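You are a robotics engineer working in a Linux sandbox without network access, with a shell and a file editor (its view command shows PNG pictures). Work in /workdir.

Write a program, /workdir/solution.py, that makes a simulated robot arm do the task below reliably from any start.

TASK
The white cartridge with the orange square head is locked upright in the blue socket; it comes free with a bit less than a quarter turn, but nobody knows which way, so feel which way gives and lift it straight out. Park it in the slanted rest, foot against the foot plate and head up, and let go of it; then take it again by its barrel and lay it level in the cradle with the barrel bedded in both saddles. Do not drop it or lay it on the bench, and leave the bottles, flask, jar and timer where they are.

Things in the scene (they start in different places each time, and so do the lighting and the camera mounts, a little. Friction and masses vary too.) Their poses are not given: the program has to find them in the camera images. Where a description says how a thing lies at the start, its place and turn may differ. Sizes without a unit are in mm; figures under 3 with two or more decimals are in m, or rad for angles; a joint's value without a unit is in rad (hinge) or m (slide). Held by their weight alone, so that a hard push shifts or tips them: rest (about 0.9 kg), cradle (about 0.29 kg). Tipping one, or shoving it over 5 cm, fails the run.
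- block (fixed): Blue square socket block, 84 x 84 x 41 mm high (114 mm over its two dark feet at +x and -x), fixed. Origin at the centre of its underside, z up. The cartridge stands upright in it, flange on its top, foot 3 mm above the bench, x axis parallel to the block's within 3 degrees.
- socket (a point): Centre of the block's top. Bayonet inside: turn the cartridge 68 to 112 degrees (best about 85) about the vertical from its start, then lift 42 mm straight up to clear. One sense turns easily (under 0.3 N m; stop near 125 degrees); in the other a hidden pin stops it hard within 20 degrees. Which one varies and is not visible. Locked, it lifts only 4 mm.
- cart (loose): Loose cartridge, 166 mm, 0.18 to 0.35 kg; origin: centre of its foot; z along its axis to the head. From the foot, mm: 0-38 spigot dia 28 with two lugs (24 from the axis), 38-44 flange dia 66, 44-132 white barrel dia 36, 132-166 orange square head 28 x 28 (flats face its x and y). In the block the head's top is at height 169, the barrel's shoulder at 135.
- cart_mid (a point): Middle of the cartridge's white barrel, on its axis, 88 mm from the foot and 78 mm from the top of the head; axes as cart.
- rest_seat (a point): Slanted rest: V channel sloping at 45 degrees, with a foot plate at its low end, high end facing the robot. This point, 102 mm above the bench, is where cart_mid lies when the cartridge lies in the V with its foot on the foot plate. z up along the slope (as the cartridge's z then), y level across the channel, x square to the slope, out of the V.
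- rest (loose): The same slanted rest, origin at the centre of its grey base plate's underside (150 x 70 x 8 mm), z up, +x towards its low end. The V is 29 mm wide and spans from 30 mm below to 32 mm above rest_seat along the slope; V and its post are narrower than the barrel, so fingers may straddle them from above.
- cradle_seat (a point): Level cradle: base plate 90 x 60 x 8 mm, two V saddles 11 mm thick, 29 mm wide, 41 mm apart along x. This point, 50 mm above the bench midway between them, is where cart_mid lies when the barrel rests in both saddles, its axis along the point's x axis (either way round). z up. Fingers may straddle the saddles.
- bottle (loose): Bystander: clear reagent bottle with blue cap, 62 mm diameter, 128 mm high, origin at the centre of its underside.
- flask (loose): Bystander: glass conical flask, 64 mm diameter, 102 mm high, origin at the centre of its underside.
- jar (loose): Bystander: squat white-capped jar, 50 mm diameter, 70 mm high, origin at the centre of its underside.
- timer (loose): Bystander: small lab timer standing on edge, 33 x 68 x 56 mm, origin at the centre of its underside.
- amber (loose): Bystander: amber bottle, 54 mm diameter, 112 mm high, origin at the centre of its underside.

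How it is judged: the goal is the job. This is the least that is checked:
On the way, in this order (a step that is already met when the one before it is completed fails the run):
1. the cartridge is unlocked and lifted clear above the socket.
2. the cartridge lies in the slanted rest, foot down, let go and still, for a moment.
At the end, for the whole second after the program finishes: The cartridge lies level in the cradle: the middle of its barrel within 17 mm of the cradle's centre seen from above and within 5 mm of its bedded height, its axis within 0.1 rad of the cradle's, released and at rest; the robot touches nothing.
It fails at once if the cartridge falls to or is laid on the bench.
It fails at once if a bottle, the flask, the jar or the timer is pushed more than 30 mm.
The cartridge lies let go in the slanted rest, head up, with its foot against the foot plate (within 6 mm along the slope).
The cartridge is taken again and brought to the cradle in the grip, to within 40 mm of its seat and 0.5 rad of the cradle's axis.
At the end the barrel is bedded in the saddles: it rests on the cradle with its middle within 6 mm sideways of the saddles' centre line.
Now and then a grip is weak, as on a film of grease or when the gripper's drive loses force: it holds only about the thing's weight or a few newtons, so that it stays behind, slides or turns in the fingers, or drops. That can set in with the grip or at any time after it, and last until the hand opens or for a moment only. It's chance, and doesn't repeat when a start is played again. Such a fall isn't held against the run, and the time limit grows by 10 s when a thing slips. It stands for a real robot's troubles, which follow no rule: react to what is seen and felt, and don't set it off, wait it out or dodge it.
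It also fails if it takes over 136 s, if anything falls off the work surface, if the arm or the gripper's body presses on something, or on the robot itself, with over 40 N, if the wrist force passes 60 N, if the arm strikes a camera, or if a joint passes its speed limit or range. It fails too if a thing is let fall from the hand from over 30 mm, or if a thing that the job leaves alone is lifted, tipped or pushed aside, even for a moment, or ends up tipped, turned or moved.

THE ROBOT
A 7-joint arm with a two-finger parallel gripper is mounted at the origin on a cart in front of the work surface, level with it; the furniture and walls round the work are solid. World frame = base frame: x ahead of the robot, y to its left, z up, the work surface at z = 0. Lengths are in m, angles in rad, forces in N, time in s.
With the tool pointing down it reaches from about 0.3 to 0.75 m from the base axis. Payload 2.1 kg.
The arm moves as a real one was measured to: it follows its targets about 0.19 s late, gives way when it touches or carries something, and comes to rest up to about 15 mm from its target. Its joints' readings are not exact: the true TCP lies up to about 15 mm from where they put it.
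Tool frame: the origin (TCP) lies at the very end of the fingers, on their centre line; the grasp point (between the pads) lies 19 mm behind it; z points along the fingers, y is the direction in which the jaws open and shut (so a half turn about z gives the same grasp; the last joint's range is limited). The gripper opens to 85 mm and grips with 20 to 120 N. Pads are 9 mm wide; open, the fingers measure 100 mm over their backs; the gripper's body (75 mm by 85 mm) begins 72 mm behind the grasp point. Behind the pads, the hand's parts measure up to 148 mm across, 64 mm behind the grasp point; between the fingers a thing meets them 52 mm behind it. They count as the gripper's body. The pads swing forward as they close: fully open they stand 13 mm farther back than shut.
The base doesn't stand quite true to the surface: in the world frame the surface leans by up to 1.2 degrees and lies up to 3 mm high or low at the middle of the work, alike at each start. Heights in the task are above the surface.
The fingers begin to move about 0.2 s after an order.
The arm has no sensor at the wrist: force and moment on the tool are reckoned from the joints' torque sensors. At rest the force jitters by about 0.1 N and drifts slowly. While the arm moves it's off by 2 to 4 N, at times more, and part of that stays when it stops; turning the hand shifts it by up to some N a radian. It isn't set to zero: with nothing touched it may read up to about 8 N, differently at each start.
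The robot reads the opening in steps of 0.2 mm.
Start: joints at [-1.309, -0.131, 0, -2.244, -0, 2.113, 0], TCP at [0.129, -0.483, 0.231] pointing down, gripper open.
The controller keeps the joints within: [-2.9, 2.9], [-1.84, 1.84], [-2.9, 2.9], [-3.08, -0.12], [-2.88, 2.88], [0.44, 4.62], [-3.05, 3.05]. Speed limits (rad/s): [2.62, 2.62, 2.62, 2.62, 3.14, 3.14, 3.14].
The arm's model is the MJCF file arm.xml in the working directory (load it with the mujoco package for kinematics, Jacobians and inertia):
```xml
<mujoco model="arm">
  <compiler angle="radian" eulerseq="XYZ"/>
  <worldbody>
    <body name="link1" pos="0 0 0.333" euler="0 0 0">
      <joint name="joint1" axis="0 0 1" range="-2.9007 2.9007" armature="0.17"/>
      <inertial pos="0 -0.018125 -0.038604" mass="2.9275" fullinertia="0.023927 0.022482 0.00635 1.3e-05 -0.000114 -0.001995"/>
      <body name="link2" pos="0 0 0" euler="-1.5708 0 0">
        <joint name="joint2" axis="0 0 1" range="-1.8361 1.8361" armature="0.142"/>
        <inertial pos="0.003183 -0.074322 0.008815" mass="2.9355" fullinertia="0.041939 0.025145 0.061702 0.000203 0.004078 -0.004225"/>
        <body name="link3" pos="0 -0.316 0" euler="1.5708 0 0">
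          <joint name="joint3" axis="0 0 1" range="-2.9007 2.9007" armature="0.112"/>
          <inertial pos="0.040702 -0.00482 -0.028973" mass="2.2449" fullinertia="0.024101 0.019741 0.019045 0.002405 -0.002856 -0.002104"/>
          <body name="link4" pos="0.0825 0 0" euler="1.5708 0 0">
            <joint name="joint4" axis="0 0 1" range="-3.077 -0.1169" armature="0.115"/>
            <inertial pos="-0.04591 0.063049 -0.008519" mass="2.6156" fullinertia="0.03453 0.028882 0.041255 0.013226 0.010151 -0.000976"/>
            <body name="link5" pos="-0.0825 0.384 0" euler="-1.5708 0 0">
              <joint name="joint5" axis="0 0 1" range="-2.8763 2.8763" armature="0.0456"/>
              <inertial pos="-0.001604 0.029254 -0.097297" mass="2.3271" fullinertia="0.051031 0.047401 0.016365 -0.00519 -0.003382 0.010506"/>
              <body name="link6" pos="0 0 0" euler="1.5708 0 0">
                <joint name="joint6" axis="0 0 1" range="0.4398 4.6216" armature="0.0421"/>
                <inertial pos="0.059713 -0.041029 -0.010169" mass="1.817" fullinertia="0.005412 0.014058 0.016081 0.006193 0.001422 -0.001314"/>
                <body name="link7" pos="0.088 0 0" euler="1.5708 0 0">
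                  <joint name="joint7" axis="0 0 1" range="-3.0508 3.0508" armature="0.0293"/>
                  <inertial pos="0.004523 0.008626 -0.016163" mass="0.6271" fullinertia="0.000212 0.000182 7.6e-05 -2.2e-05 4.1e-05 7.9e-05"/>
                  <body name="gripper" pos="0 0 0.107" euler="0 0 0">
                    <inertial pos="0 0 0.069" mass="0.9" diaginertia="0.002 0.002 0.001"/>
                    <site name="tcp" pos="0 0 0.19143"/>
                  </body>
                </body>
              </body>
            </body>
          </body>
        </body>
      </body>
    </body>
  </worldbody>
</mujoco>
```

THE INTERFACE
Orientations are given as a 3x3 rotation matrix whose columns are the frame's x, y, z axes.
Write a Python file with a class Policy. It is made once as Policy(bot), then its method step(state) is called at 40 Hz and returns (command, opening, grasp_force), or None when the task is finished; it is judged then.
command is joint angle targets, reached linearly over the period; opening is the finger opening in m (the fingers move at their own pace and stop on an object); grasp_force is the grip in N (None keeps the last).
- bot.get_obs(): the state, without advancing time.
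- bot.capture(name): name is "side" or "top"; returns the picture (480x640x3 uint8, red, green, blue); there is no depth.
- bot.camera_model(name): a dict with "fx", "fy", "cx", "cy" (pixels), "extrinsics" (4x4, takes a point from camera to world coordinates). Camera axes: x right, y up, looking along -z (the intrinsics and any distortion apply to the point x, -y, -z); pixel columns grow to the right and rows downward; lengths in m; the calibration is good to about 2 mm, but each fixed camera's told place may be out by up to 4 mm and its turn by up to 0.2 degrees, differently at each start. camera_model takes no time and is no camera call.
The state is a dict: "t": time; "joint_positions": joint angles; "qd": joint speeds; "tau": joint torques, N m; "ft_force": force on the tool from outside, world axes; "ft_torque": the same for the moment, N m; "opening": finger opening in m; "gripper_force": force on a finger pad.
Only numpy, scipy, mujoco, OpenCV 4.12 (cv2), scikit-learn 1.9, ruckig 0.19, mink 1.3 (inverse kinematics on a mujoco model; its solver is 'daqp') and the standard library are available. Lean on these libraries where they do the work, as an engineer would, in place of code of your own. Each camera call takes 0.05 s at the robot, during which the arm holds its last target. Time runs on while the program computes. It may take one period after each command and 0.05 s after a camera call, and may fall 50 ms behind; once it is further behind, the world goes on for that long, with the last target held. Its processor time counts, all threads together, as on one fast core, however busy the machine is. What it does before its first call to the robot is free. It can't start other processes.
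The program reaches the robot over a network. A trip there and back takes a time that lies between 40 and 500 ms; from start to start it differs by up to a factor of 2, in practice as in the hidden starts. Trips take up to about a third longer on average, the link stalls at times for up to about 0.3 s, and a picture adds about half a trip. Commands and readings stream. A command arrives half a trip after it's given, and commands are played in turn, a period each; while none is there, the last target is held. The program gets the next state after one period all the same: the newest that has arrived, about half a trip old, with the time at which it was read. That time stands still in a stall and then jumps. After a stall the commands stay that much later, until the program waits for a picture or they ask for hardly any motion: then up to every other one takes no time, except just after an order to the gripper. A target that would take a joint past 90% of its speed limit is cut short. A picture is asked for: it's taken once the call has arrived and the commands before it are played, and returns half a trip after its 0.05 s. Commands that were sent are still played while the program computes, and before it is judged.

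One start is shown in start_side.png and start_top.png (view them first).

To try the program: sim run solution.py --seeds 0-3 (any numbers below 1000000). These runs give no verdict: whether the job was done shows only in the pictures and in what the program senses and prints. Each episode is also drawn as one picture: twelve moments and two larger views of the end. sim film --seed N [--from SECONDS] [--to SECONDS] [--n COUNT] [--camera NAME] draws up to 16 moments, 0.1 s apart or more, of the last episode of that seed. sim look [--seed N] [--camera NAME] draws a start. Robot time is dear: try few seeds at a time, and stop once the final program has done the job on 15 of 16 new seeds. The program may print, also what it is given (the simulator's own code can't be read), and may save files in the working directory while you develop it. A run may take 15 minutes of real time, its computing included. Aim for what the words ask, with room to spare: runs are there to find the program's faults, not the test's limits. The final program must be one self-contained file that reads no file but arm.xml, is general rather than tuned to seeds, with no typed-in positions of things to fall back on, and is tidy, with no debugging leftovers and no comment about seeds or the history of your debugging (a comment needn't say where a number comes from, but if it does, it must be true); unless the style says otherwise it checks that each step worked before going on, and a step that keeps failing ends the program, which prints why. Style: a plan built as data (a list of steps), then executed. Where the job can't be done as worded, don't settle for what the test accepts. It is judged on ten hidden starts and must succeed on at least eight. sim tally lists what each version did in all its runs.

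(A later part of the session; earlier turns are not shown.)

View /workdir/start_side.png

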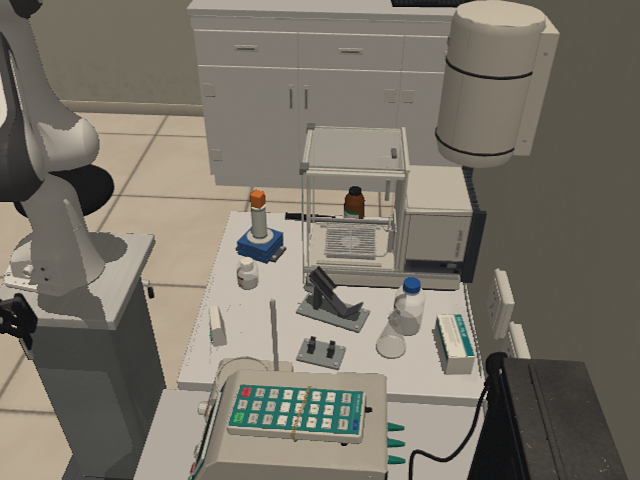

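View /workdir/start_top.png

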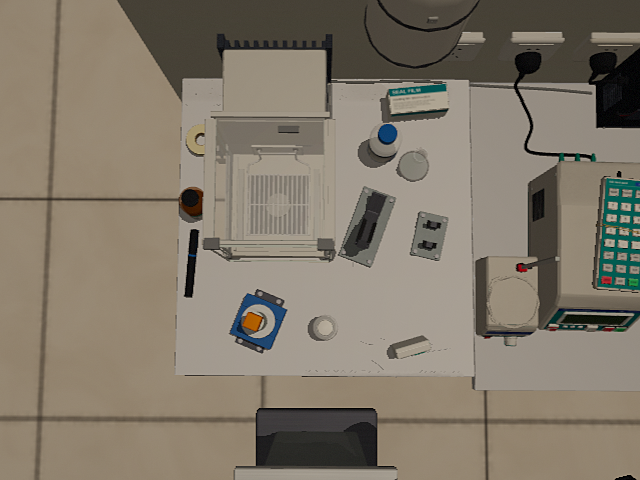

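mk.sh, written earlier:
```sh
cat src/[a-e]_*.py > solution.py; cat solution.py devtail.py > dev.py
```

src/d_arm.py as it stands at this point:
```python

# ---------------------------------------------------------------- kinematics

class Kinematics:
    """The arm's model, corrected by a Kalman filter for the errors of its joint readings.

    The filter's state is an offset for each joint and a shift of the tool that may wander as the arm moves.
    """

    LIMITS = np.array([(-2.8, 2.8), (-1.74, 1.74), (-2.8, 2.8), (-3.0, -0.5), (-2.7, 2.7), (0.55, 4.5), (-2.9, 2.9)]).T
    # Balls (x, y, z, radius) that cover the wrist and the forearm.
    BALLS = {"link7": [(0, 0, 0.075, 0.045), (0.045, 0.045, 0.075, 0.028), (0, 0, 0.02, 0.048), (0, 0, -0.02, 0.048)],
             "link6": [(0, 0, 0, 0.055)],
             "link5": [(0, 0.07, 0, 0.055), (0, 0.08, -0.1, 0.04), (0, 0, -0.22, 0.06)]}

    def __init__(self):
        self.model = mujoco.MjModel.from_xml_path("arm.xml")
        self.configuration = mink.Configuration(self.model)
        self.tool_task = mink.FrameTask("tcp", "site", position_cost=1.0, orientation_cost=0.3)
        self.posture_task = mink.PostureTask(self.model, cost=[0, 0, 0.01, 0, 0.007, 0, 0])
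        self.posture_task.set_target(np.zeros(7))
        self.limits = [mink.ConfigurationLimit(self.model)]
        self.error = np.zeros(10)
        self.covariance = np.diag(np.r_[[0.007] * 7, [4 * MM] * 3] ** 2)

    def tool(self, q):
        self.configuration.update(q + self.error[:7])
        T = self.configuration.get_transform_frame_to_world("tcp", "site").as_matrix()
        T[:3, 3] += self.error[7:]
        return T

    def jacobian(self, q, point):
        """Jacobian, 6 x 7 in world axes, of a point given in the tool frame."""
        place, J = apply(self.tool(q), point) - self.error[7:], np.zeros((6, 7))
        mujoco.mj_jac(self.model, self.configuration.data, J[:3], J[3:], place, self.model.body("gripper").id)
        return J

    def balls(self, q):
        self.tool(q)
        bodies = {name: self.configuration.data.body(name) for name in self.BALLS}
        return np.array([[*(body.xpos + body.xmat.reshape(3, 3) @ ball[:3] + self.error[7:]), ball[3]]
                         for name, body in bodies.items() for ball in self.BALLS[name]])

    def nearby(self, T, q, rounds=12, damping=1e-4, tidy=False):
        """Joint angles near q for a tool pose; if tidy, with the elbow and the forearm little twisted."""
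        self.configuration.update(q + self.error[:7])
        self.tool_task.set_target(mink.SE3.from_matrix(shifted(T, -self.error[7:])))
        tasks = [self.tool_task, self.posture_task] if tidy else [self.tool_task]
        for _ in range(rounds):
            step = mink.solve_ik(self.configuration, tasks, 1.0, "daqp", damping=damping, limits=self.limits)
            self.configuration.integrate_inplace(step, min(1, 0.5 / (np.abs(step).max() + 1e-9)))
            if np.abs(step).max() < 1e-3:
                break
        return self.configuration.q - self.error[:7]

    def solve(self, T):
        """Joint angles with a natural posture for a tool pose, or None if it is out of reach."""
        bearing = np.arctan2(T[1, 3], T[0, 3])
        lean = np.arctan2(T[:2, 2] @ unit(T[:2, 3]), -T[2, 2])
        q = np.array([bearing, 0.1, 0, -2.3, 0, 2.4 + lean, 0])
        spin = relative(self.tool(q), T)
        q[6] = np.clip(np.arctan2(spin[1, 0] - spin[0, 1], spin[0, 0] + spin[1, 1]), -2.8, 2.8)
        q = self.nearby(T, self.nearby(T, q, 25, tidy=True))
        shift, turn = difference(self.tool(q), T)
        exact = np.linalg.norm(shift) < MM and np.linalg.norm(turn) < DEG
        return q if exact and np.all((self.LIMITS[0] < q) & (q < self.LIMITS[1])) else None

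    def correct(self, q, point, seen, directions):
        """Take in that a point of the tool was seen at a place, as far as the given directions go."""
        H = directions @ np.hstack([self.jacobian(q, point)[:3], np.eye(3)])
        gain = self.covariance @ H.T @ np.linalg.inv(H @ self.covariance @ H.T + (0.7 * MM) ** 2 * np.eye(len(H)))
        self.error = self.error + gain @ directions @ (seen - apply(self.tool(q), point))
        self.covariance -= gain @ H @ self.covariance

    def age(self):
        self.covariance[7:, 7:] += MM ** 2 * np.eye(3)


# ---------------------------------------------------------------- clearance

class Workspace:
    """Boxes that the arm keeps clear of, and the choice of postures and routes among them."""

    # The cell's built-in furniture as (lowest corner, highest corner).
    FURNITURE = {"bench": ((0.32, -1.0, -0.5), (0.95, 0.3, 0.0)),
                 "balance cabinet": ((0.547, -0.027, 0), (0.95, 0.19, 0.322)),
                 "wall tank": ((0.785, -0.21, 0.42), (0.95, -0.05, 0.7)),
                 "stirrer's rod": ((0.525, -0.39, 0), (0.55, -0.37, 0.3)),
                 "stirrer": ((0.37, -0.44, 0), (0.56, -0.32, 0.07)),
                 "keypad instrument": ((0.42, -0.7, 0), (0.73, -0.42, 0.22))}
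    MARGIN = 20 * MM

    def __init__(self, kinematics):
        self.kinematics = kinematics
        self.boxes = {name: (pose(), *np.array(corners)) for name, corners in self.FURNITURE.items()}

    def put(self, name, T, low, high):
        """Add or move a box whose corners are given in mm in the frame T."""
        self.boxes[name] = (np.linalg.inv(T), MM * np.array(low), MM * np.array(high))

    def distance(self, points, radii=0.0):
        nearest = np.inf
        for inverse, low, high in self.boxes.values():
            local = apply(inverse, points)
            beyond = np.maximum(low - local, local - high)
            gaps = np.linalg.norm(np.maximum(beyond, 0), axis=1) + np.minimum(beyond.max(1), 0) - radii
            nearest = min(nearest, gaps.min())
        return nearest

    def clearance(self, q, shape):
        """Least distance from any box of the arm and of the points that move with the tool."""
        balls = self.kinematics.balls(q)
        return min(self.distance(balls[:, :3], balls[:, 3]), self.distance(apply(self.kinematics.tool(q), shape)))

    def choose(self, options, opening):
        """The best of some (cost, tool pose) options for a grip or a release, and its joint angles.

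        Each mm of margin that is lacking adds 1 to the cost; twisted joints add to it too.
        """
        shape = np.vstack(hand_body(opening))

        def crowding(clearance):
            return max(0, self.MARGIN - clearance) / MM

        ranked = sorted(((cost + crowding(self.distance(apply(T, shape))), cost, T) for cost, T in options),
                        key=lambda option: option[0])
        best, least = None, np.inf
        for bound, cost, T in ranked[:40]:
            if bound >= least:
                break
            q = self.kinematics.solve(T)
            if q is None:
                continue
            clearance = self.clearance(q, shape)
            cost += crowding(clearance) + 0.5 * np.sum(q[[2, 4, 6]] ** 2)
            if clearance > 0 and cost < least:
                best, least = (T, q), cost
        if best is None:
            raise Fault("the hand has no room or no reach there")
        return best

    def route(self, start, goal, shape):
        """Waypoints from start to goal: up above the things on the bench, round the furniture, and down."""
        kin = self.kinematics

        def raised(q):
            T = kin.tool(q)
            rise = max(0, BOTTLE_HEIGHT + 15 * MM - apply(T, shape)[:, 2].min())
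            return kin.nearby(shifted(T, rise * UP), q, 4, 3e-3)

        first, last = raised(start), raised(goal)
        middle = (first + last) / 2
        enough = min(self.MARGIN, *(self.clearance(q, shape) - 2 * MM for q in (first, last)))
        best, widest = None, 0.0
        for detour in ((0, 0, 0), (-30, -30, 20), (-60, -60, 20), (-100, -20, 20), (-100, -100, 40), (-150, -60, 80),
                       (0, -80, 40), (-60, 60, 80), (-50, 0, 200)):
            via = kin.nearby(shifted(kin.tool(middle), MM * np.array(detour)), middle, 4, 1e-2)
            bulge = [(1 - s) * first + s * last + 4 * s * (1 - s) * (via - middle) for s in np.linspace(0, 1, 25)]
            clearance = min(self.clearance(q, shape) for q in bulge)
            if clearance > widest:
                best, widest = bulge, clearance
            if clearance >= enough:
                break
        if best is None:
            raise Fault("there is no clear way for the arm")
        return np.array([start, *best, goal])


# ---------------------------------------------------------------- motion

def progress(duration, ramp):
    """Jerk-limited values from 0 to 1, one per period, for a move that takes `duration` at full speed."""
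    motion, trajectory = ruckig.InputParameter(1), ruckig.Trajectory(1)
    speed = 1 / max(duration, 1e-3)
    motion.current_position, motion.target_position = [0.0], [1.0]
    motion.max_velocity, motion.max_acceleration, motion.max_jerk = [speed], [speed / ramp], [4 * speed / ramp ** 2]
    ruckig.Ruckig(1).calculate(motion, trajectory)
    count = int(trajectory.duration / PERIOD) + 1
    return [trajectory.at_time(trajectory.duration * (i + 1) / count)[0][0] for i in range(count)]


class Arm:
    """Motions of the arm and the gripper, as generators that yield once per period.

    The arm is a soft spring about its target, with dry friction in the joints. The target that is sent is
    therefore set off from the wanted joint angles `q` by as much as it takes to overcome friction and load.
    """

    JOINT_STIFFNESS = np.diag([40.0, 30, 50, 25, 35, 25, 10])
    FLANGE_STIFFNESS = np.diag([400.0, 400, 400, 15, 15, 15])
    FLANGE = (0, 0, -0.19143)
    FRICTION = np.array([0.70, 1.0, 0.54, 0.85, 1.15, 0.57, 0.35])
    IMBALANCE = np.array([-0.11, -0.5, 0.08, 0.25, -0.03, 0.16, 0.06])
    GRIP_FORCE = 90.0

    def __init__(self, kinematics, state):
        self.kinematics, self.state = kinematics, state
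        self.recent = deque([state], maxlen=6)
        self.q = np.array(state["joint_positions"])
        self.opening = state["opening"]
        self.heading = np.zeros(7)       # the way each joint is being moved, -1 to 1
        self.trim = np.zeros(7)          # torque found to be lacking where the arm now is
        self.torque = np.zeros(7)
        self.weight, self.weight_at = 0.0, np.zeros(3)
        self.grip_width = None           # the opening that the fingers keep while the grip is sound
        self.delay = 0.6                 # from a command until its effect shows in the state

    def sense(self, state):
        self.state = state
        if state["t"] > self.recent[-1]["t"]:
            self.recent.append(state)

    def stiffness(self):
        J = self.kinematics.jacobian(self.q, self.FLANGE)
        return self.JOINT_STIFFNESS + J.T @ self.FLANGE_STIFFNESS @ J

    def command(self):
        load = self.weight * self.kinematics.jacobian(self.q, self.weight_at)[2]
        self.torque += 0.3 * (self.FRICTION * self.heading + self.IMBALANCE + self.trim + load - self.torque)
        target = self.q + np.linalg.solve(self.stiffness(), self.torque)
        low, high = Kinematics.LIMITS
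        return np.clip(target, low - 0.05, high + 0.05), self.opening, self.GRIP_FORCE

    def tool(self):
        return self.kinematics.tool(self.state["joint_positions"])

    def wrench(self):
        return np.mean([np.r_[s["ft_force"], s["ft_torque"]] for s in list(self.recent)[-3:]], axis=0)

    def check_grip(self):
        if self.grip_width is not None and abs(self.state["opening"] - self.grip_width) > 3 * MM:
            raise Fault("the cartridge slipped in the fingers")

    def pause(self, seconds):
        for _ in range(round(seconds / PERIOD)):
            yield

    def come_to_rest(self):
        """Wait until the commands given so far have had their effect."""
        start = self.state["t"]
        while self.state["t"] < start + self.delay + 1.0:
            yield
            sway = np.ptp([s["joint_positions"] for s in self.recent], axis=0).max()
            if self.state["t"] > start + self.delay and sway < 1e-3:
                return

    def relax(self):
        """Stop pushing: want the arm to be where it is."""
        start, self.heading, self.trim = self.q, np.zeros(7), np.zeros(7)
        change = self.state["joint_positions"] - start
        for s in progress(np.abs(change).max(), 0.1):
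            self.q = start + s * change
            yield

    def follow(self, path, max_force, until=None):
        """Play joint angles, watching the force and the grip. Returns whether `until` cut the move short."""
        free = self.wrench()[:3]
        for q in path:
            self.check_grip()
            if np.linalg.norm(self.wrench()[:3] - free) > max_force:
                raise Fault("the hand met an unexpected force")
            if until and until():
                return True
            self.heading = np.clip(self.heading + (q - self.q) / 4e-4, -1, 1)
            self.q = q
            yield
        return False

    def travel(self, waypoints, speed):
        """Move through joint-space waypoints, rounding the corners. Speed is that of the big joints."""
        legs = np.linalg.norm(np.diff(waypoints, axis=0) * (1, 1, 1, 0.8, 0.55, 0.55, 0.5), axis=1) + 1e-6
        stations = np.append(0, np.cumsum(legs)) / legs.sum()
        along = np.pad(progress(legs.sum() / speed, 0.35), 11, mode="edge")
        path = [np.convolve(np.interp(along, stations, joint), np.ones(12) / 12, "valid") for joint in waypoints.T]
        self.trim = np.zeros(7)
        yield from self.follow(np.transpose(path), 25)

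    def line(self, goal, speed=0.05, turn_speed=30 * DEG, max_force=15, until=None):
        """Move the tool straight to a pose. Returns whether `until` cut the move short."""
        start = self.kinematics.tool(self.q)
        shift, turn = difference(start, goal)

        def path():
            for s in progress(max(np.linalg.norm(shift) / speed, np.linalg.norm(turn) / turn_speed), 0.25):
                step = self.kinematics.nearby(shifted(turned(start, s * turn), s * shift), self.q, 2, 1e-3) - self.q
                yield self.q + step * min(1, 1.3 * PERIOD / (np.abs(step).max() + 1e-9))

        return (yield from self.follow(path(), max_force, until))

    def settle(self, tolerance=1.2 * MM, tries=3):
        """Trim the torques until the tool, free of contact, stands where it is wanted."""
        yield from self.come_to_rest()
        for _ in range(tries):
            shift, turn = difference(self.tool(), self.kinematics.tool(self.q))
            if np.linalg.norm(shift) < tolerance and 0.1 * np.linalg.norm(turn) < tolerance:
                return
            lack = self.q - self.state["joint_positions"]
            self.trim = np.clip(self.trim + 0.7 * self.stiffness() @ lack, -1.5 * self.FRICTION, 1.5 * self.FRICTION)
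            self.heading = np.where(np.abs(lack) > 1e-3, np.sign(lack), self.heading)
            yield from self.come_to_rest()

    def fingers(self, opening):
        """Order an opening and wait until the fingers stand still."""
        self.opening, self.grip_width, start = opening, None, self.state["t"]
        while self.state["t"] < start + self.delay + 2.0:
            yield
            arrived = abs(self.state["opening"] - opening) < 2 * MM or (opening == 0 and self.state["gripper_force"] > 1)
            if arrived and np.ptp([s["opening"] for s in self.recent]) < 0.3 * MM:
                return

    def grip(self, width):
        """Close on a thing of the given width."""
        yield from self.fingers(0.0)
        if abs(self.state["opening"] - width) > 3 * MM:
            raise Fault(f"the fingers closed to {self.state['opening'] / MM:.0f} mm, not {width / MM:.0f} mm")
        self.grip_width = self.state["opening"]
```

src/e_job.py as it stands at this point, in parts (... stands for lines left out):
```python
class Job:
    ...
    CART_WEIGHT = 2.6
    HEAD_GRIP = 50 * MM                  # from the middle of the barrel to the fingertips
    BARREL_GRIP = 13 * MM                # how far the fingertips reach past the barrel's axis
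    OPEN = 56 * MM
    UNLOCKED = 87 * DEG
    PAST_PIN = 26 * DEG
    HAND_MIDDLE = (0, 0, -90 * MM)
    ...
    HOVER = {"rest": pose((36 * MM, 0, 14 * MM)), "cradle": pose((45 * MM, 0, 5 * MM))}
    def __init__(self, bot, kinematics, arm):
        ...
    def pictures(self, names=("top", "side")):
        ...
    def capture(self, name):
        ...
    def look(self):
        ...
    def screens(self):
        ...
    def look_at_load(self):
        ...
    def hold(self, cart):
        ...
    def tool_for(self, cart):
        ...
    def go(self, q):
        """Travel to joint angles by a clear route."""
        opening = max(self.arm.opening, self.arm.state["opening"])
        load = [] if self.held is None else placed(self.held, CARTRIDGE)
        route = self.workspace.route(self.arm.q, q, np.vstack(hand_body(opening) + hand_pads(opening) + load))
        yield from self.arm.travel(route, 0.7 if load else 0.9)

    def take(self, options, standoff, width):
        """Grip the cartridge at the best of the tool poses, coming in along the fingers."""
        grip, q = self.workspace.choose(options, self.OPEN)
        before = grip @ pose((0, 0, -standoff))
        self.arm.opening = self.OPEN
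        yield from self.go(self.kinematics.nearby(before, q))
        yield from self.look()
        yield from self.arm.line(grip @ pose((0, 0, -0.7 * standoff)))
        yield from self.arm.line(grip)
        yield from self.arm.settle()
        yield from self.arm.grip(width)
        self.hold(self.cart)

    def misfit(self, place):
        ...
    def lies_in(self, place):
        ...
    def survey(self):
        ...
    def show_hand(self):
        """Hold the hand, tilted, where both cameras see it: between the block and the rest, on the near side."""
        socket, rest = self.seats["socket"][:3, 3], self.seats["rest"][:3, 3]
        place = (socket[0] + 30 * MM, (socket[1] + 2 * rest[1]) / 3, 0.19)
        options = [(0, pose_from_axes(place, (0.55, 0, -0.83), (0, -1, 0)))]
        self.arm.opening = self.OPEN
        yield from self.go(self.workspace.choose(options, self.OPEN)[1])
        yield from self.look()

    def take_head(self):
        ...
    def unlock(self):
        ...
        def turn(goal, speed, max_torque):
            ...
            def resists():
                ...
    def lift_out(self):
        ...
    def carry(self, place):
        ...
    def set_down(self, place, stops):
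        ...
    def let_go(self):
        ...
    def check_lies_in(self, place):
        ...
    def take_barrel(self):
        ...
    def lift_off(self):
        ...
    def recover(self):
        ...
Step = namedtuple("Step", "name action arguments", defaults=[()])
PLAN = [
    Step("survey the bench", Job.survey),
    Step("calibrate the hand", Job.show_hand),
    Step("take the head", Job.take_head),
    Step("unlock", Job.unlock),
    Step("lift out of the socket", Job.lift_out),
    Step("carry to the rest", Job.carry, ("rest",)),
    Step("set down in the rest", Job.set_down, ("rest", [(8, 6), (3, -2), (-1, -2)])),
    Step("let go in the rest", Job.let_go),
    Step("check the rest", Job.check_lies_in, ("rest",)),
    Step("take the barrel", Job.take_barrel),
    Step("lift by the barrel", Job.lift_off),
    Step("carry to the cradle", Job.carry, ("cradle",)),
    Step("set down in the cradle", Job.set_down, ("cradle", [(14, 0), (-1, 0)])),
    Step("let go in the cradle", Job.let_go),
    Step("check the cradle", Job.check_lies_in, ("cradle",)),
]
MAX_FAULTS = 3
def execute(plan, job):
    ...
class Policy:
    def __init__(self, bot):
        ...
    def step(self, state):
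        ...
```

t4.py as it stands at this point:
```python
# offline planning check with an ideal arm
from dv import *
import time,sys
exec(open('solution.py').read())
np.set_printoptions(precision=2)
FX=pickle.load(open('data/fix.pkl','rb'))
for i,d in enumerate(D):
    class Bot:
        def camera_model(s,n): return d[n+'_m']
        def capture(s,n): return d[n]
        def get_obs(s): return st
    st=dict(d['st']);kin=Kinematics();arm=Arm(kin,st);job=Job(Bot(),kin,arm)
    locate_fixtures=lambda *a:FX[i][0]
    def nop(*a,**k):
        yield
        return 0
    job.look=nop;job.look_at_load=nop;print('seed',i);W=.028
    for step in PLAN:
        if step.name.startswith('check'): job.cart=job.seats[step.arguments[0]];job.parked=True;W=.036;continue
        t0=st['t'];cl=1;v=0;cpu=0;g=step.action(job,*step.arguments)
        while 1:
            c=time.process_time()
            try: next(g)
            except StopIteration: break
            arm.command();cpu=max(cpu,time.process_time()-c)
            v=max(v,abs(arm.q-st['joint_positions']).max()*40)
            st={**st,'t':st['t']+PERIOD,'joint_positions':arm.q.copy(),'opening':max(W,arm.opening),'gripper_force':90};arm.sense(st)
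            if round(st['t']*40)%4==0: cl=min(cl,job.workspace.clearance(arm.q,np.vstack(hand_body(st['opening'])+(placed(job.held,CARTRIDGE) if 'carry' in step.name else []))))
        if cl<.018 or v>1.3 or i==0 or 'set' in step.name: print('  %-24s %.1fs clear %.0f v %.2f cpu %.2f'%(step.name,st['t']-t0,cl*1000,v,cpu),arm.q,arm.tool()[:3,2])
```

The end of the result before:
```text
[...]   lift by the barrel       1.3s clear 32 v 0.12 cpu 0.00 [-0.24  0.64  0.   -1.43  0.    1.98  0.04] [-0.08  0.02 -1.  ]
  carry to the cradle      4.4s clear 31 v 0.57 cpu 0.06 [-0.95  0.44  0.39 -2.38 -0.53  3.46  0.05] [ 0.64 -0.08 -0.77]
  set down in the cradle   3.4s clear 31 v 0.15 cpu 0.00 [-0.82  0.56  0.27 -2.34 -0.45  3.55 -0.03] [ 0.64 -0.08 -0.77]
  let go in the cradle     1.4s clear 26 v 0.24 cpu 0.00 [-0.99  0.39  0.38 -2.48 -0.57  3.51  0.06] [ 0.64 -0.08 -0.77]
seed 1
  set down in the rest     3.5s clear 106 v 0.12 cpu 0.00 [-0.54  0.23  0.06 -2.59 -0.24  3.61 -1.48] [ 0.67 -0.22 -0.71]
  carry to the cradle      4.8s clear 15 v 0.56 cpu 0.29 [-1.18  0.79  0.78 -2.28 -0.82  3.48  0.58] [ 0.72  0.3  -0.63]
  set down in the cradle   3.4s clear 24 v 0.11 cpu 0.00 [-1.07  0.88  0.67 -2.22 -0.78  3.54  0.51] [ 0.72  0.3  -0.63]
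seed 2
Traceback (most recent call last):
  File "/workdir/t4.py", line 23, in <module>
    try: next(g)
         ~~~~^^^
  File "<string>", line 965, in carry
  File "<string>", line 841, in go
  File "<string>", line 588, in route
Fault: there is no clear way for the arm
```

```bash
cd /workdir; python - <<'E'
s=open('src/d_arm.py').read()
a=s.index("        first, last = raised(start)");b=s.index("# ---------------------------------------------------------------- motion")
s=s[:a]+'''        def vias():
            """Straight across, then ever wider detours: half way, or round a corner on the robot's side."""
            middle = (first + last) / 2
            near, far = sorted((first, last), key=lambda q: kin.tool(q)[0, 3])
            corner = shifted(kin.tool(near), (0, kin.tool(far)[1, 3] - kin.tool(near)[1, 3], 0))
            for detour in ((0, 0, 0), (-20, -25, 10), (-50, -50, 20), (-80, 0, 40), (-120, -60, 60), (-50, 0, 200)):
                yield kin.nearby(shifted(kin.tool(middle), MM * np.array(detour)), middle, 4, 1e-2)
                yield kin.nearby(shifted(corner, MM * np.array(detour)), near, 5, 1e-2)

        first, last = raised(start), raised(goal)
        enough = min(self.MARGIN, *(self.clearance(q, shape) - 2 * MM for q in (first, last)))
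        best, widest = None, 0.0
        for via in vias():
            way = np.vstack([np.linspace(first, via, 16), np.linspace(via, last, 16)])
            clearance = min(self.clearance(q, shape) for q in way)
            if clearance > widest:
                best, widest = via, clearance
            if clearance >= enough:
                break
        if best is None:
            raise Fault("there is no clear way for the arm")
        return np.array([start, first, best, last, goal])


'''+s[b:]
open('src/d_arm.py','w').write(s)
s=open('src/e_job.py').read()
s=s.replace("placed(self.held, CARTRIDGE)\n        route","placed(self.held, CARTRIDGE + [cylinder(18, (-22, 0, 22))])\n        route")
open('src/e_job.py','w').write(s)
E
sh mk.sh; wc -l src/*; OMP_NUM_THREADS=1 python t4.py
```

```text
  164 src/a_geom.py
  259 src/c_vision.py
  323 src/d_arm.py
  345 src/e_job.py
 1091 total
seed 0
  survey the bench         0.4s clear 235 v 0.00 cpu 0.00 [-1.31 -0.13  0.   -2.24 -0.    2.11  0.  ] [ 0. -0. -1.]
  calibrate the hand       2.5s clear 66 v 0.77 cpu 0.04 [ 0.06 -0.36 -0.19 -2.87  0.2   3.1  -0.34] [ 0.55 -0.   -0.83]
  take the head            4.7s clear 44 v 1.05 cpu 0.04 [ 0.28 -0.07 -0.   -2.42 -0.    2.36  0.77] [-0. -0. -1.]
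  unlock                   6.3s clear 21 v 0.60 cpu 0.01 [ 0.33 -0.07 -0.05 -2.42 -0.    2.36 -0.75] [ 0. -0. -1.]
  lift out of the socket   2.5s clear 22 v 0.13 cpu 0.00 [ 0.33 -0.17 -0.05 -2.34 -0.01  2.17 -0.74] [ 0. -0. -1.]
  carry to the rest        4.4s clear 24 v 1.17 cpu 0.11 [-0.11  0.19 -0.08 -2.49  0.19  3.47  1.47] [ 0.68 -0.2  -0.71]
  set down in the rest     3.5s clear 58 v 0.11 cpu 0.00 [-0.15  0.26 -0.04 -2.53  0.14  3.58  1.52] [ 0.68 -0.2  -0.71]
  let go in the rest       1.4s clear 60 v 0.25 cpu 0.00 [-0.09  0.05 -0.06 -2.68  0.24  3.52  1.44] [ 0.68 -0.2  -0.71]
  take the barrel          5.0s clear 23 v 0.89 cpu 0.09 [-0.24  0.63  0.   -1.54  0.    2.08  0.04] [-0.08  0.02 -1.  ]
  lift by the barrel       1.3s clear 32 v 0.12 cpu 0.00 [-0.24  0.64  0.   -1.43  0.    1.98  0.04] [-0.08  0.02 -1.  ]
  carry to the cradle      4.4s clear 31 v 0.57 cpu 0.06 [-0.95  0.44  0.39 -2.38 -0.53  3.46  0.05] [ 0.64 -0.08 -0.77]
  set down in the cradle   3.4s clear 31 v 0.15 cpu 0.01 [-0.82  0.56  0.27 -2.34 -0.45  3.55 -0.03] [ 0.64 -0.08 -0.77]
  let go in the cradle     1.4s clear 26 v 0.24 cpu 0.00 [-0.99  0.39  0.38 -2.48 -0.57  3.51  0.06] [ 0.64 -0.08 -0.77]
seed 1
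  set down in the rest     3.5s clear 106 v 0.12 cpu 0.01 [-0.54  0.23  0.06 -2.59 -0.24  3.61 -1.48] [ 0.67 -0.22 -0.71]
  carry to the cradle      4.4s clear 15 v 0.54 cpu 0.15 [-1.18  0.79  0.78 -2.28 -0.82  3.48  0.58] [ 0.72  0.3  -0.63]
  set down in the cradle   3.4s clear 24 v 0.11 cpu 0.00 [-1.07  0.88  0.67 -2.22 -0.78  3.54  0.51] [ 0.72  0.3  -0.63]
seed 2
  set down in the rest     3.5s clear 31 v 0.12 cpu 0.00 [-0.05  0.2  -0.05 -2.64  0.21  3.63  1.49] [ 0.69 -0.17 -0.71]
  set down in the cradle   3.4s clear 48 v 0.10 cpu 0.00 [-0.96  0.71  0.5  -2.13 -0.3   3.37 -0.31] [ 0.64 -0.02 -0.77]
seed 3
  set down in the rest     3.5s clear 41 v 0.12 cpu 0.00 [-0.34  0.22  0.06 -2.6  -0.23  3.61 -1.49] [ 0.7  -0.09 -0.71]
  set down in the cradle   3.4s clear 19 v 0.12 cpu 0.00 [-0.5   0.56  0.05 -2.3  -0.07  3.56 -0.14] [ 0.6  -0.24 -0.76]
  let go in the cradle     1.4s clear 18 v 0.23 cpu 0.00 [-0.52  0.37  0.06 -2.46 -0.09  3.54 -0.13] [ 0.6  -0.24 -0.76]
seed 4
Traceback (most recent call last):
  File "/workdir/t4.py", line 23, in <module>
    try: next(g)
         ~~~~^^^
  File "<string>", line 971, in carry
  File "<string>", line 847, in go
  File "<string>", line 594, in route
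Fault: there is no clear way for the arm
```

```bash
cd /workdir; python - <<'E'
s=open('t4.py').read()
s=s.replace("for i,d in enumerate(D):\n","""def who(w,q,shape):
    B=dict(w.boxes);r=[]
    for n in B:
        w.boxes={n:B[n]};b=w.kinematics.balls(q)
        r+=[(round(1000*w.distance(b[k:k+1,:3],b[k,3])),n,k) for k in range(len(b))]+[(round(1000*w.distance(apply(w.kinematics.tool(q),shape))),n,-1)]
    w.boxes=B;return min(r)
_r=Workspace.route
def rr(w,a,b,sh):
    try:return _r(w,a,b,sh)
    except Fault:
        print(a,b,who(w,a,sh),who(w,b,sh));c=w.clearance;n=[0]
        def cc(q,s):
            n[0]+=1
            if n[0]<140 and n[0]%3==0: print(q,w.kinematics.tool(q)[:3,3],who(w,q,s))
            return c(q,s)
        w.clearance=cc;_r(w,a,b,sh)
Workspace.route=rr
for i,d in enumerate(D):
    if len(sys.argv)>1 and str(i) not in sys.argv: continue
""")
open('t4.py','w').write(s)
E
OMP_NUM_THREADS=1 python t4.py 4
```

```text
seed 4
[ 0.44 -0.25 -0.1  -2.42 -0.03  2.17 -0.74] [ 0.23  0.13 -0.17 -2.56  0.74  3.53  1.17] (32, 'block', -1) (18, 'balance cabinet', -1)
[ 0.44 -0.31 -0.1  -2.3  -0.03  1.99 -0.73] [0.43 0.15 0.28] (77, 'balance cabinet', -1)
[ 0.43 -0.28 -0.1  -2.32  0.08  2.13 -0.58] [0.46 0.17 0.27] (51, 'balance cabinet', -1)
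[ 0.41 -0.26 -0.11 -2.34  0.19  2.28 -0.43] [0.49 0.19 0.27] (16, 'balance cabinet', -1)
[ 0.39 -0.23 -0.12 -2.36  0.3   2.43 -0.28] [0.52 0.19 0.27] (-6, 'balance cabinet', -1)
[ 0.37 -0.2  -0.13 -2.38  0.42  2.57 -0.12] [0.55 0.18 0.27] (-22, 'balance cabinet', -1)
[ 0.35 -0.17 -0.13 -2.4   0.53  2.72  0.03] [0.58 0.15 0.27] (-49, 'balance cabinet', -1)
[ 0.34 -0.15 -0.14 -2.42  0.6   2.82  0.13] [0.6  0.13 0.27] (-68, 'balance cabinet', -1)
[ 0.32 -0.12 -0.14 -2.44  0.72  2.96  0.28] [0.62 0.09 0.26] (-108, 'balance cabinet', -1)
[ 0.3  -0.09 -0.15 -2.46  0.83  3.11  0.43] [0.63 0.04 0.26] (-108, 'balance cabinet', -1)
[ 0.28 -0.06 -0.16 -2.48  0.94  3.26  0.59] [ 0.63 -0.02  0.25] (-38, 'balance cabinet', -1)
[ 0.26 -0.04 -0.17 -2.5   1.05  3.4   0.74] [ 0.61 -0.08  0.24] (24, 'balance cabinet', -1)
[ 0.43 -0.32 -0.12 -2.3  -0.04  1.99 -0.76] [0.43 0.13 0.28] (73, 'balance cabinet', -1)
[ 0.39 -0.33 -0.19 -2.31 -0.07  1.98 -0.85] [0.44 0.08 0.28] (65, 'balance cabinet', -1)
[ 0.35 -0.35 -0.25 -2.32 -0.1   1.98 -0.94] [0.45 0.03 0.28] (62, 'balance cabinet', -1)
[ 0.31 -0.37 -0.32 -2.32 -0.13  1.98 -1.03] [ 0.44 -0.02  0.28] (64, 'balance cabinet', -1)
[ 0.27 -0.38 -0.39 -2.33 -0.16  1.97 -1.13] [ 0.44 -0.07  0.28] (85, 'balance cabinet', -1)
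[ 0.24 -0.39 -0.43 -2.34 -0.18  1.97 -1.19] [ 0.43 -0.1   0.28] (108, 'balance cabinet', -1)
[ 0.25 -0.32 -0.38 -2.37  0.08  2.27 -0.79] [ 0.51 -0.04  0.27] (-10, 'balance cabinet', -1)
[ 0.25 -0.25 -0.33 -2.41  0.33  2.56 -0.4 ] [ 0.57 -0.01  0.27] (-70, 'balance cabinet', -1)
[ 0.25 -0.17 -0.27 -2.44  0.58  2.86 -0.  ] [ 0.61 -0.01  0.27] (-68, 'balance cabinet', -1)
[ 0.25 -0.1  -0.22 -2.48  0.84  3.15  0.39] [ 0.63 -0.05  0.26] (-16, 'balance cabinet', -1)
[ 0.25 -0.03 -0.17 -2.51  1.09  3.45  0.79] [ 0.61 -0.1   0.24] (37, 'balance cabinet', -1)
[ 0.43 -0.31 -0.1  -2.32  0.04  2.08 -0.63] [0.44 0.16 0.28] (65, 'balance cabinet', -1)
[ 0.4  -0.29 -0.12 -2.35  0.15  2.22 -0.49] [0.47 0.17 0.27] (33, 'balance cabinet', -1)
[ 0.38 -0.28 -0.13 -2.39  0.25  2.36 -0.34] [0.5  0.17 0.27] (0, 'balance cabinet', -1)
[ 0.36 -0.27 -0.14 -2.42  0.36  2.5  -0.19] [0.53 0.16 0.27] (-26, 'balance cabinet', -1)
[ 0.33 -0.26 -0.15 -2.45  0.47  2.64 -0.04] [0.55 0.14 0.28] (-52, 'balance cabinet', -1)
[ 0.32 -0.24 -0.15 -2.47  0.54  2.73  0.06] [0.57 0.12 0.28] (-72, 'balance cabinet', -1)
[ 0.3  -0.2  -0.16 -2.48  0.66  2.89  0.22] [0.6  0.09 0.27] (-108, 'balance cabinet', -1)
[ 0.29 -0.15 -0.16 -2.49  0.78  3.04  0.37] [0.62 0.04 0.27] (-108, 'balance cabinet', -1)
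[ 0.28 -0.1  -0.16 -2.5   0.9   3.19  0.53] [ 0.62 -0.01  0.26] (-56, 'balance cabinet', -1)
[ 0.26 -0.06 -0.17 -2.51  1.01  3.35  0.68] [ 0.62 -0.06  0.25] (14, 'balance cabinet', -1)
[ 0.44 -0.31 -0.1  -2.3  -0.03  1.99 -0.73] [0.43 0.15 0.28] (77, 'balance cabinet', -1)
[ 0.4  -0.34 -0.17 -2.31 -0.07  1.98 -0.83] [0.44 0.09 0.29] (70, 'balance cabinet', -1)
[ 0.36 -0.37 -0.24 -2.32 -0.1   1.97 -0.93] [0.44 0.04 0.29] (69, 'balance cabinet', -1)
[ 0.31 -0.4  -0.32 -2.33 -0.14  1.95 -1.02] [ 0.44 -0.02  0.29] (74, 'balance cabinet', -1)
[ 0.27 -0.42 -0.39 -2.34 -0.18  1.94 -1.12] [ 0.43 -0.08  0.29] (97, 'balance cabinet', -1)
[ 0.22 -0.45 -0.46 -2.35 -0.21  1.93 -1.22] [ 0.41 -0.13  0.29] (139, 'balance cabinet', -1)
[ 0.23 -0.4  -0.42 -2.37 -0.04  2.14 -0.95] [ 0.47 -0.08  0.28] (46, 'balance cabinet', -1)
[ 0.23 -0.31 -0.37 -2.4   0.22  2.44 -0.55] [ 0.54 -0.03  0.28] (-43, 'balance cabinet', -1)
[ 0.24 -0.23 -0.31 -2.44  0.48  2.74 -0.15] [ 0.6  -0.02  0.28] (-64, 'balance cabinet', -1)
[ 0.25 -0.14 -0.25 -2.47  0.74  3.05  0.25] [ 0.62 -0.04  0.27] (-32, 'balance cabinet', -1)
[ 0.25 -0.05 -0.19 -2.5   1.    3.35  0.65] [ 0.62 -0.08  0.25] (28, 'balance cabinet', -1)
[ 0.43 -0.32 -0.1  -2.31  0.    2.03 -0.68] [0.43 0.15 0.28] (73, 'balance cabinet', -1)
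[ 0.4  -0.33 -0.12 -2.36  0.1   2.16 -0.54] [0.45 0.16 0.28] (52, 'balance cabinet', -1)
[ 0.37 -0.34 -0.13 -2.41  0.2   2.29 -0.39] [0.48 0.16 0.28] (22, 'balance cabinet', -1)
Traceback (most recent call last):
  File "/workdir/t4.py", line 15, in rr
    try:return _r(w,a,b,sh)
               ~~^^^^^^^^^^
  File "<string>", line 594, in route
Fault: there is no clear way for the arm

During handling of the above exception, another exception occurred:

Traceback (most recent call last):
  File "/workdir/t4.py", line 41, in <module>
    try: next(g)
         ~~~~^^^
  File "<string>", line 971, in carry
  File "<string>", line 847, in go
  File "/workdir/t4.py", line 22, in rr
    w.clearance=cc;_r(w,a,b,sh)
                   ~~^^^^^^^^^^
  File "<string>", line 594, in route
Fault: there is no clear way for the arm
```

```bash
cd /workdir; python - <<'E'
s=open('src/d_arm.py').read()
a=s.index("        def vias():");b=s.index("# ---------------------------------------------------------------- motion")
s=s[:a]+'''        def ways():
            """Straight across, or swung about the base (and leant back) to where there is room to change posture."""
            yield [first, last]
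            bearings = [np.arctan2(*kin.tool(q)[1::-1, 3]) for q in (first, last)]
            by_length = sorted(np.arange(-0.8, 0.4, 0.08), key=lambda b: sum((b - end) ** 2 for end in bearings))
            for lean in (0, -0.2, -0.5):
                for bearing in by_length:
                    one, two = (q + np.r_[bearing - b, lean, np.zeros(5)] for q, b in zip((first, last), bearings))
                    yield [first, one, two, last]

        first, last = raised(start), raised(goal)
        enough = min(self.MARGIN + 5 * MM, *(self.clearance(q, shape) - 2 * MM for q in (first, last)))
        best, widest = None, 0.0
        for way in ways():
            clearance = np.inf
            for q in np.vstack([np.linspace(a, b, 2 + int(np.linalg.norm((b - a) * JOINT_LEVERS) / 0.06))
                                for a, b in zip(way, way[1:])]):
                clearance = min(clearance, self.clearance(q, shape))
                if clearance <= widest:
                    break
            else:
                best, widest = way, clearance
                if clearance >= enough:
                    break
        if best is None:
            raise Fault("there is no clear way for the arm")
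        return np.array([start, *best, goal])


'''+s[b:]
s=s.replace("(1, 1, 1, 0.8, 0.55, 0.55, 0.5), axis","JOINT_LEVERS, axis").replace("- kinematics\n\n","- kinematics\n\nJOINT_LEVERS = (1, 1, 1, 0.8, 0.55, 0.55, 0.5)       # weights of the joints in the length of a path\n\n\n")
open('src/d_arm.py','w').write(s)
E
sh mk.sh; OMP_NUM_THREADS=1 python t4.py | cut -c1-150 | head -90
```

```text
seed 0
  survey the bench         0.4s clear 235 v 0.00 cpu 0.00 [-1.31 -0.13  0.   -2.24 -0.    2.11  0.  ] [ 0. -0. -1.]
  calibrate the hand       2.5s clear 66 v 0.77 cpu 0.03 [ 0.06 -0.36 -0.19 -2.87  0.2   3.1  -0.34] [ 0.55 -0.   -0.83]
  take the head            4.7s clear 44 v 1.05 cpu 0.03 [ 0.28 -0.07 -0.   -2.42 -0.    2.36  0.77] [-0. -0. -1.]
  unlock                   6.3s clear 21 v 0.60 cpu 0.00 [ 0.33 -0.07 -0.05 -2.42 -0.    2.36 -0.75] [ 0. -0. -1.]
  lift out of the socket   2.5s clear 22 v 0.13 cpu 0.00 [ 0.33 -0.17 -0.05 -2.34 -0.01  2.17 -0.74] [ 0. -0. -1.]
  carry to the rest        4.0s clear 24 v 1.12 cpu 0.13 [-0.11  0.19 -0.08 -2.49  0.19  3.47  1.47] [ 0.68 -0.2  -0.71]
  set down in the rest     3.5s clear 58 v 0.11 cpu 0.00 [-0.15  0.26 -0.04 -2.53  0.14  3.58  1.52] [ 0.68 -0.2  -0.71]
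  let go in the rest       1.4s clear 60 v 0.25 cpu 0.00 [-0.09  0.05 -0.06 -2.68  0.24  3.52  1.44] [ 0.68 -0.2  -0.71]
  take the barrel          5.1s clear 32 v 0.89 cpu 0.13 [-0.24  0.63  0.   -1.54  0.    2.08  0.04] [-0.08  0.02 -1.  ]
  lift by the barrel       1.3s clear 32 v 0.12 cpu 0.00 [-0.24  0.64  0.   -1.43  0.    1.98  0.04] [-0.08  0.02 -1.  ]
  carry to the cradle      4.4s clear 31 v 0.57 cpu 0.07 [-0.95  0.44  0.39 -2.38 -0.53  3.46  0.05] [ 0.64 -0.08 -0.77]
  set down in the cradle   3.4s clear 31 v 0.15 cpu 0.00 [-0.82  0.56  0.27 -2.34 -0.45  3.55 -0.03] [ 0.64 -0.08 -0.77]
  let go in the cradle     1.4s clear 26 v 0.24 cpu 0.00 [-0.99  0.39  0.38 -2.48 -0.57  3.51  0.06] [ 0.64 -0.08 -0.77]
seed 1
  set down in the rest     3.5s clear 106 v 0.12 cpu 0.00 [-0.54  0.23  0.06 -2.59 -0.24  3.61 -1.48] [ 0.67 -0.22 -0.71]
  carry to the cradle      5.3s clear 15 v 0.59 cpu 0.23 [-1.18  0.79  0.78 -2.28 -0.82  3.48  0.58] [ 0.72  0.3  -0.63]
  set down in the cradle   3.4s clear 24 v 0.11 cpu 0.00 [-1.07  0.88  0.67 -2.22 -0.78  3.54  0.51] [ 0.72  0.3  -0.63]
seed 2
  set down in the rest     3.5s clear 31 v 0.12 cpu 0.00 [-0.05  0.2  -0.05 -2.64  0.21  3.63  1.49] [ 0.69 -0.17 -0.71]
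  set down in the cradle   3.4s clear 48 v 0.10 cpu 0.00 [-0.96  0.71  0.5  -2.13 -0.3   3.37 -0.31] [ 0.64 -0.02 -0.77]
seed 3
  set down in the rest     3.5s clear 41 v 0.12 cpu 0.00 [-0.34  0.22  0.06 -2.6  -0.23  3.61 -1.49] [ 0.7  -0.09 -0.71]
  set down in the cradle   3.4s clear 19 v 0.12 cpu 0.00 [-0.5   0.56  0.05 -2.3  -0.07  3.56 -0.14] [ 0.6  -0.24 -0.76]
  let go in the cradle     1.4s clear 18 v 0.23 cpu 0.00 [-0.52  0.37  0.06 -2.46 -0.09  3.54 -0.13] [ 0.6  -0.24 -0.76]
seed 4
  set down in the rest     3.5s clear 18 v 0.26 cpu 0.00 [ 0.13  0.21 -0.1  -2.62  0.52  3.64  1.38] [ 0.67 -0.23 -0.71]
  set down in the cradle   3.4s clear 43 v 0.12 cpu 0.00 [-0.74  0.57  0.25 -2.31 -0.39  3.54 -0.04] [ 0.64 -0.09 -0.77]
seed 5
  set down in the rest     3.5s clear 81 v 0.17 cpu 0.00 [-0.39  0.15  0.04 -2.73 -0.29  3.67 -1.47] [ 0.7  -0.09 -0.71]
  set down in the cradle   3.4s clear 53 v 0.12 cpu 0.00 [-0.92  0.67  0.45 -2.18 -0.36  3.41 -0.22] [ 0.64 -0.03 -0.77]
seed 6
  set down in the rest     3.5s clear 58 v 0.20 cpu 0.00 [-0.39  0.19  0.07 -2.66 -0.36  3.64 -1.44] [ 0.71 -0.05 -0.71]
  set down in the cradle   3.4s clear 43 v 0.12 cpu 0.00 [-0.47  0.55  0.06 -2.31 -0.1   3.55 -0.01] [ 0.61 -0.2  -0.77]
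seed 7
  set down in the rest     3.5s clear 83 v 0.34 cpu 0.00 [-0.97  0.37  0.34 -2.36 -0.78  3.51 -1.28] [ 0.7  -0.1  -0.71]
  carry to the cradle      4.6s clear 16 v 0.58 cpu 0.05 [-0.87  0.53  0.47 -2.34 -0.8   3.52  0.59] [ 0.68  0.16 -0.72]
  set down in the cradle   3.4s clear 20 v 0.14 cpu 0.00 [-0.74  0.64  0.35 -2.3  -0.69  3.6   0.49] [ 0.68  0.16 -0.72]
seed 8
Traceback (most recent call last):
  File "/workdir/t4.py", line 41, in <module>
    try: next(g)
         ~~~~^^^
  File "<string>", line 907, in show_hand
  File "<string>", line 565, in choose
Fault: the hand has no room or no reach there
```

```bash
cd /workdir; python - <<'E'
s=open('src/e_job.py').read()
a=s.index('        """Hold the hand, tilted');b=s.index("        self.arm.opening = self.OPEN\n        yield from self.go(self.workspace")
s=s[:a]+'''        """Hold the hand, tilted so that both cameras see it, on the robot's side of the three fixtures."""
        x, y, _ = np.mean([seat[:3, 3] for seat in self.seats.values()], axis=0)
        options = [((abs(back - 60) + aside) / 10,
                    pose_from_axes((x - back * MM, y - aside * MM, 0.19), (0.55, 0, -0.83), (0, -1, 0)))
                   for back in (20, 40, 60, 80) for aside in (20, 50)]
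'''+s[b:]
open('src/e_job.py','w').write(s)
E
sh mk.sh; OMP_NUM_THREADS=1 python t4.py 8 9 10 11| cut -c1-150 ; time sim run dev.py --seeds 5-5; cat data/r_45868.txt
```

```text
seed 8
  set down in the rest     3.5s clear 39 v 0.12 cpu 0.00 [-0.19  0.19  0.01 -2.66 -0.03  3.64 -1.56] [ 0.7  -0.12 -0.71]
  set down in the cradle   3.4s clear 54 v 0.12 cpu 0.00 [-0.51  0.57  0.11 -2.28 -0.16  3.54 -0.01] [ 0.62 -0.16 -0.77]
seed 9
  set down in the rest     3.5s clear 94 v 0.14 cpu 0.00 [-0.64  0.29  0.13 -2.47 -0.36  3.56 -1.44] [ 0.68 -0.2  -0.71]
  carry to the cradle      5.8s clear 16 v 0.59 cpu 0.22 [-1.54  0.86  1.09 -2.49 -0.46  3.29 -0.1 ] [ 0.64  0.38 -0.66]
  set down in the cradle   3.4s clear 23 v 0.12 cpu 0.00 [-1.42  0.94  0.96 -2.44 -0.47  3.36 -0.15] [ 0.64  0.38 -0.66]
  let go in the cradle     1.4s clear 18 v 0.32 cpu 0.00 [-1.69  0.88  1.12 -2.56 -0.52  3.26 -0.14] [ 0.64  0.38 -0.66]
seed 10
  unlock                   6.3s clear 16 v 0.60 cpu 0.00 [ 0.3  -0.06 -0.04 -2.41 -0.    2.36 -0.91] [ 0. -0. -1.]
  lift out of the socket   2.5s clear 16 v 0.13 cpu 0.00 [ 0.3  -0.16 -0.04 -2.33 -0.01  2.17 -0.91] [ 0. -0. -1.]
  carry to the rest        4.8s clear 16 v 0.83 cpu 0.21 [ 0.21  0.12 -0.15 -2.58  0.76  3.54  1.16] [ 0.66 -0.24 -0.71]
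  set down in the rest     3.5s clear 27 v 0.26 cpu 0.00 [ 0.12  0.19 -0.09 -2.65  0.54  3.65  1.38] [ 0.66 -0.24 -0.71]
  set down in the cradle   3.4s clear 36 v 0.12 cpu 0.00 [-0.56  0.56  0.11 -2.31 -0.18  3.56 -0.01] [ 0.62 -0.18 -0.77]
seed 11
  set down in the rest     3.5s clear 123 v 0.36 cpu 0.00 [-0.8   0.23  0.13 -2.56 -0.89  3.65 -1.22] [ 0.71 -0.05 -0.71]
  carry to the cradle      4.2s clear 12 v 0.59 cpu 0.05 [-0.83  0.54  0.47 -2.31 -0.71  3.5   0.56] [ 0.68  0.14 -0.72]
  set down in the cradle   3.4s clear 18 v 0.13 cpu 0.00 [-0.7   0.66  0.35 -2.26 -0.63  3.58  0.48] [ 0.68  0.14 -0.72]
seed 5: ran (15.8 s, 1.72 s of it while the program computed)
  peaks (forces smoothed over 0.04 s; joint_speed as a share of its limit): {'wrist_N': 4.43, 'joint_speed': 0.35}
  printed:
    14.2 s, take the head: the fingers closed to 25 mm, not 28 mm
    giving up: no recovery
    key 45868
seed 5 drawn, picture: /workdir/pics/film_14_5.png
1 run
   0.0 STEP survey the bench
   1.2 STEP calibrate the hand
   1.2    choose 0.10 -0.27 -0.30 -2.76 0.49 3.06 -0.69 z [ 55.2   0.  -83.4] clear 68
   1.2    route clear 57
   6.8    fit hand 1 [-4.3  0.  -0.2] [0. 0. 0.] 0.63
   6.8    fit hand 1 [-1.2 -2.2 -2.6] [0. 0. 0.] 0.67
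   6.8 STEP take the head
   7.3    choose 0.20 -0.09 0.00 -2.44 -0.00 2.36 0.41 z [  -0.   -0. -100.] clear 40
   7.3    route clear 54
   9.8    fit hand 1 [0.5 1.  1.5] [0. 0. 0.] 0.61
  12.3    at rest [ 0.4 -0.7 -1. ] [-0.1  0.  -0.1] W [-0.8 -2.8 -0.1 -0.8  0.3  0.4]
  12.8    at rest [ 0.5 -0.7 -0.9] [-0.1 -0.  -0.1] W [-0.7 -2.8 -0.1 -0.8  0.3  0.4]
  13.3    at rest [ 0.9 -0.6  0.5] [-0.  -0.2 -0. ] W [-0.6 -3.1 -0.6 -1.   0.2  0.4]
  14.2 >>> 14.2 s, take the head: the fingers closed to 25 mm, not 28 mm
  14.2 >>> giving up: no recovery

real	1m5.122s
user	0m0.050s
sys	0m0.000s
```

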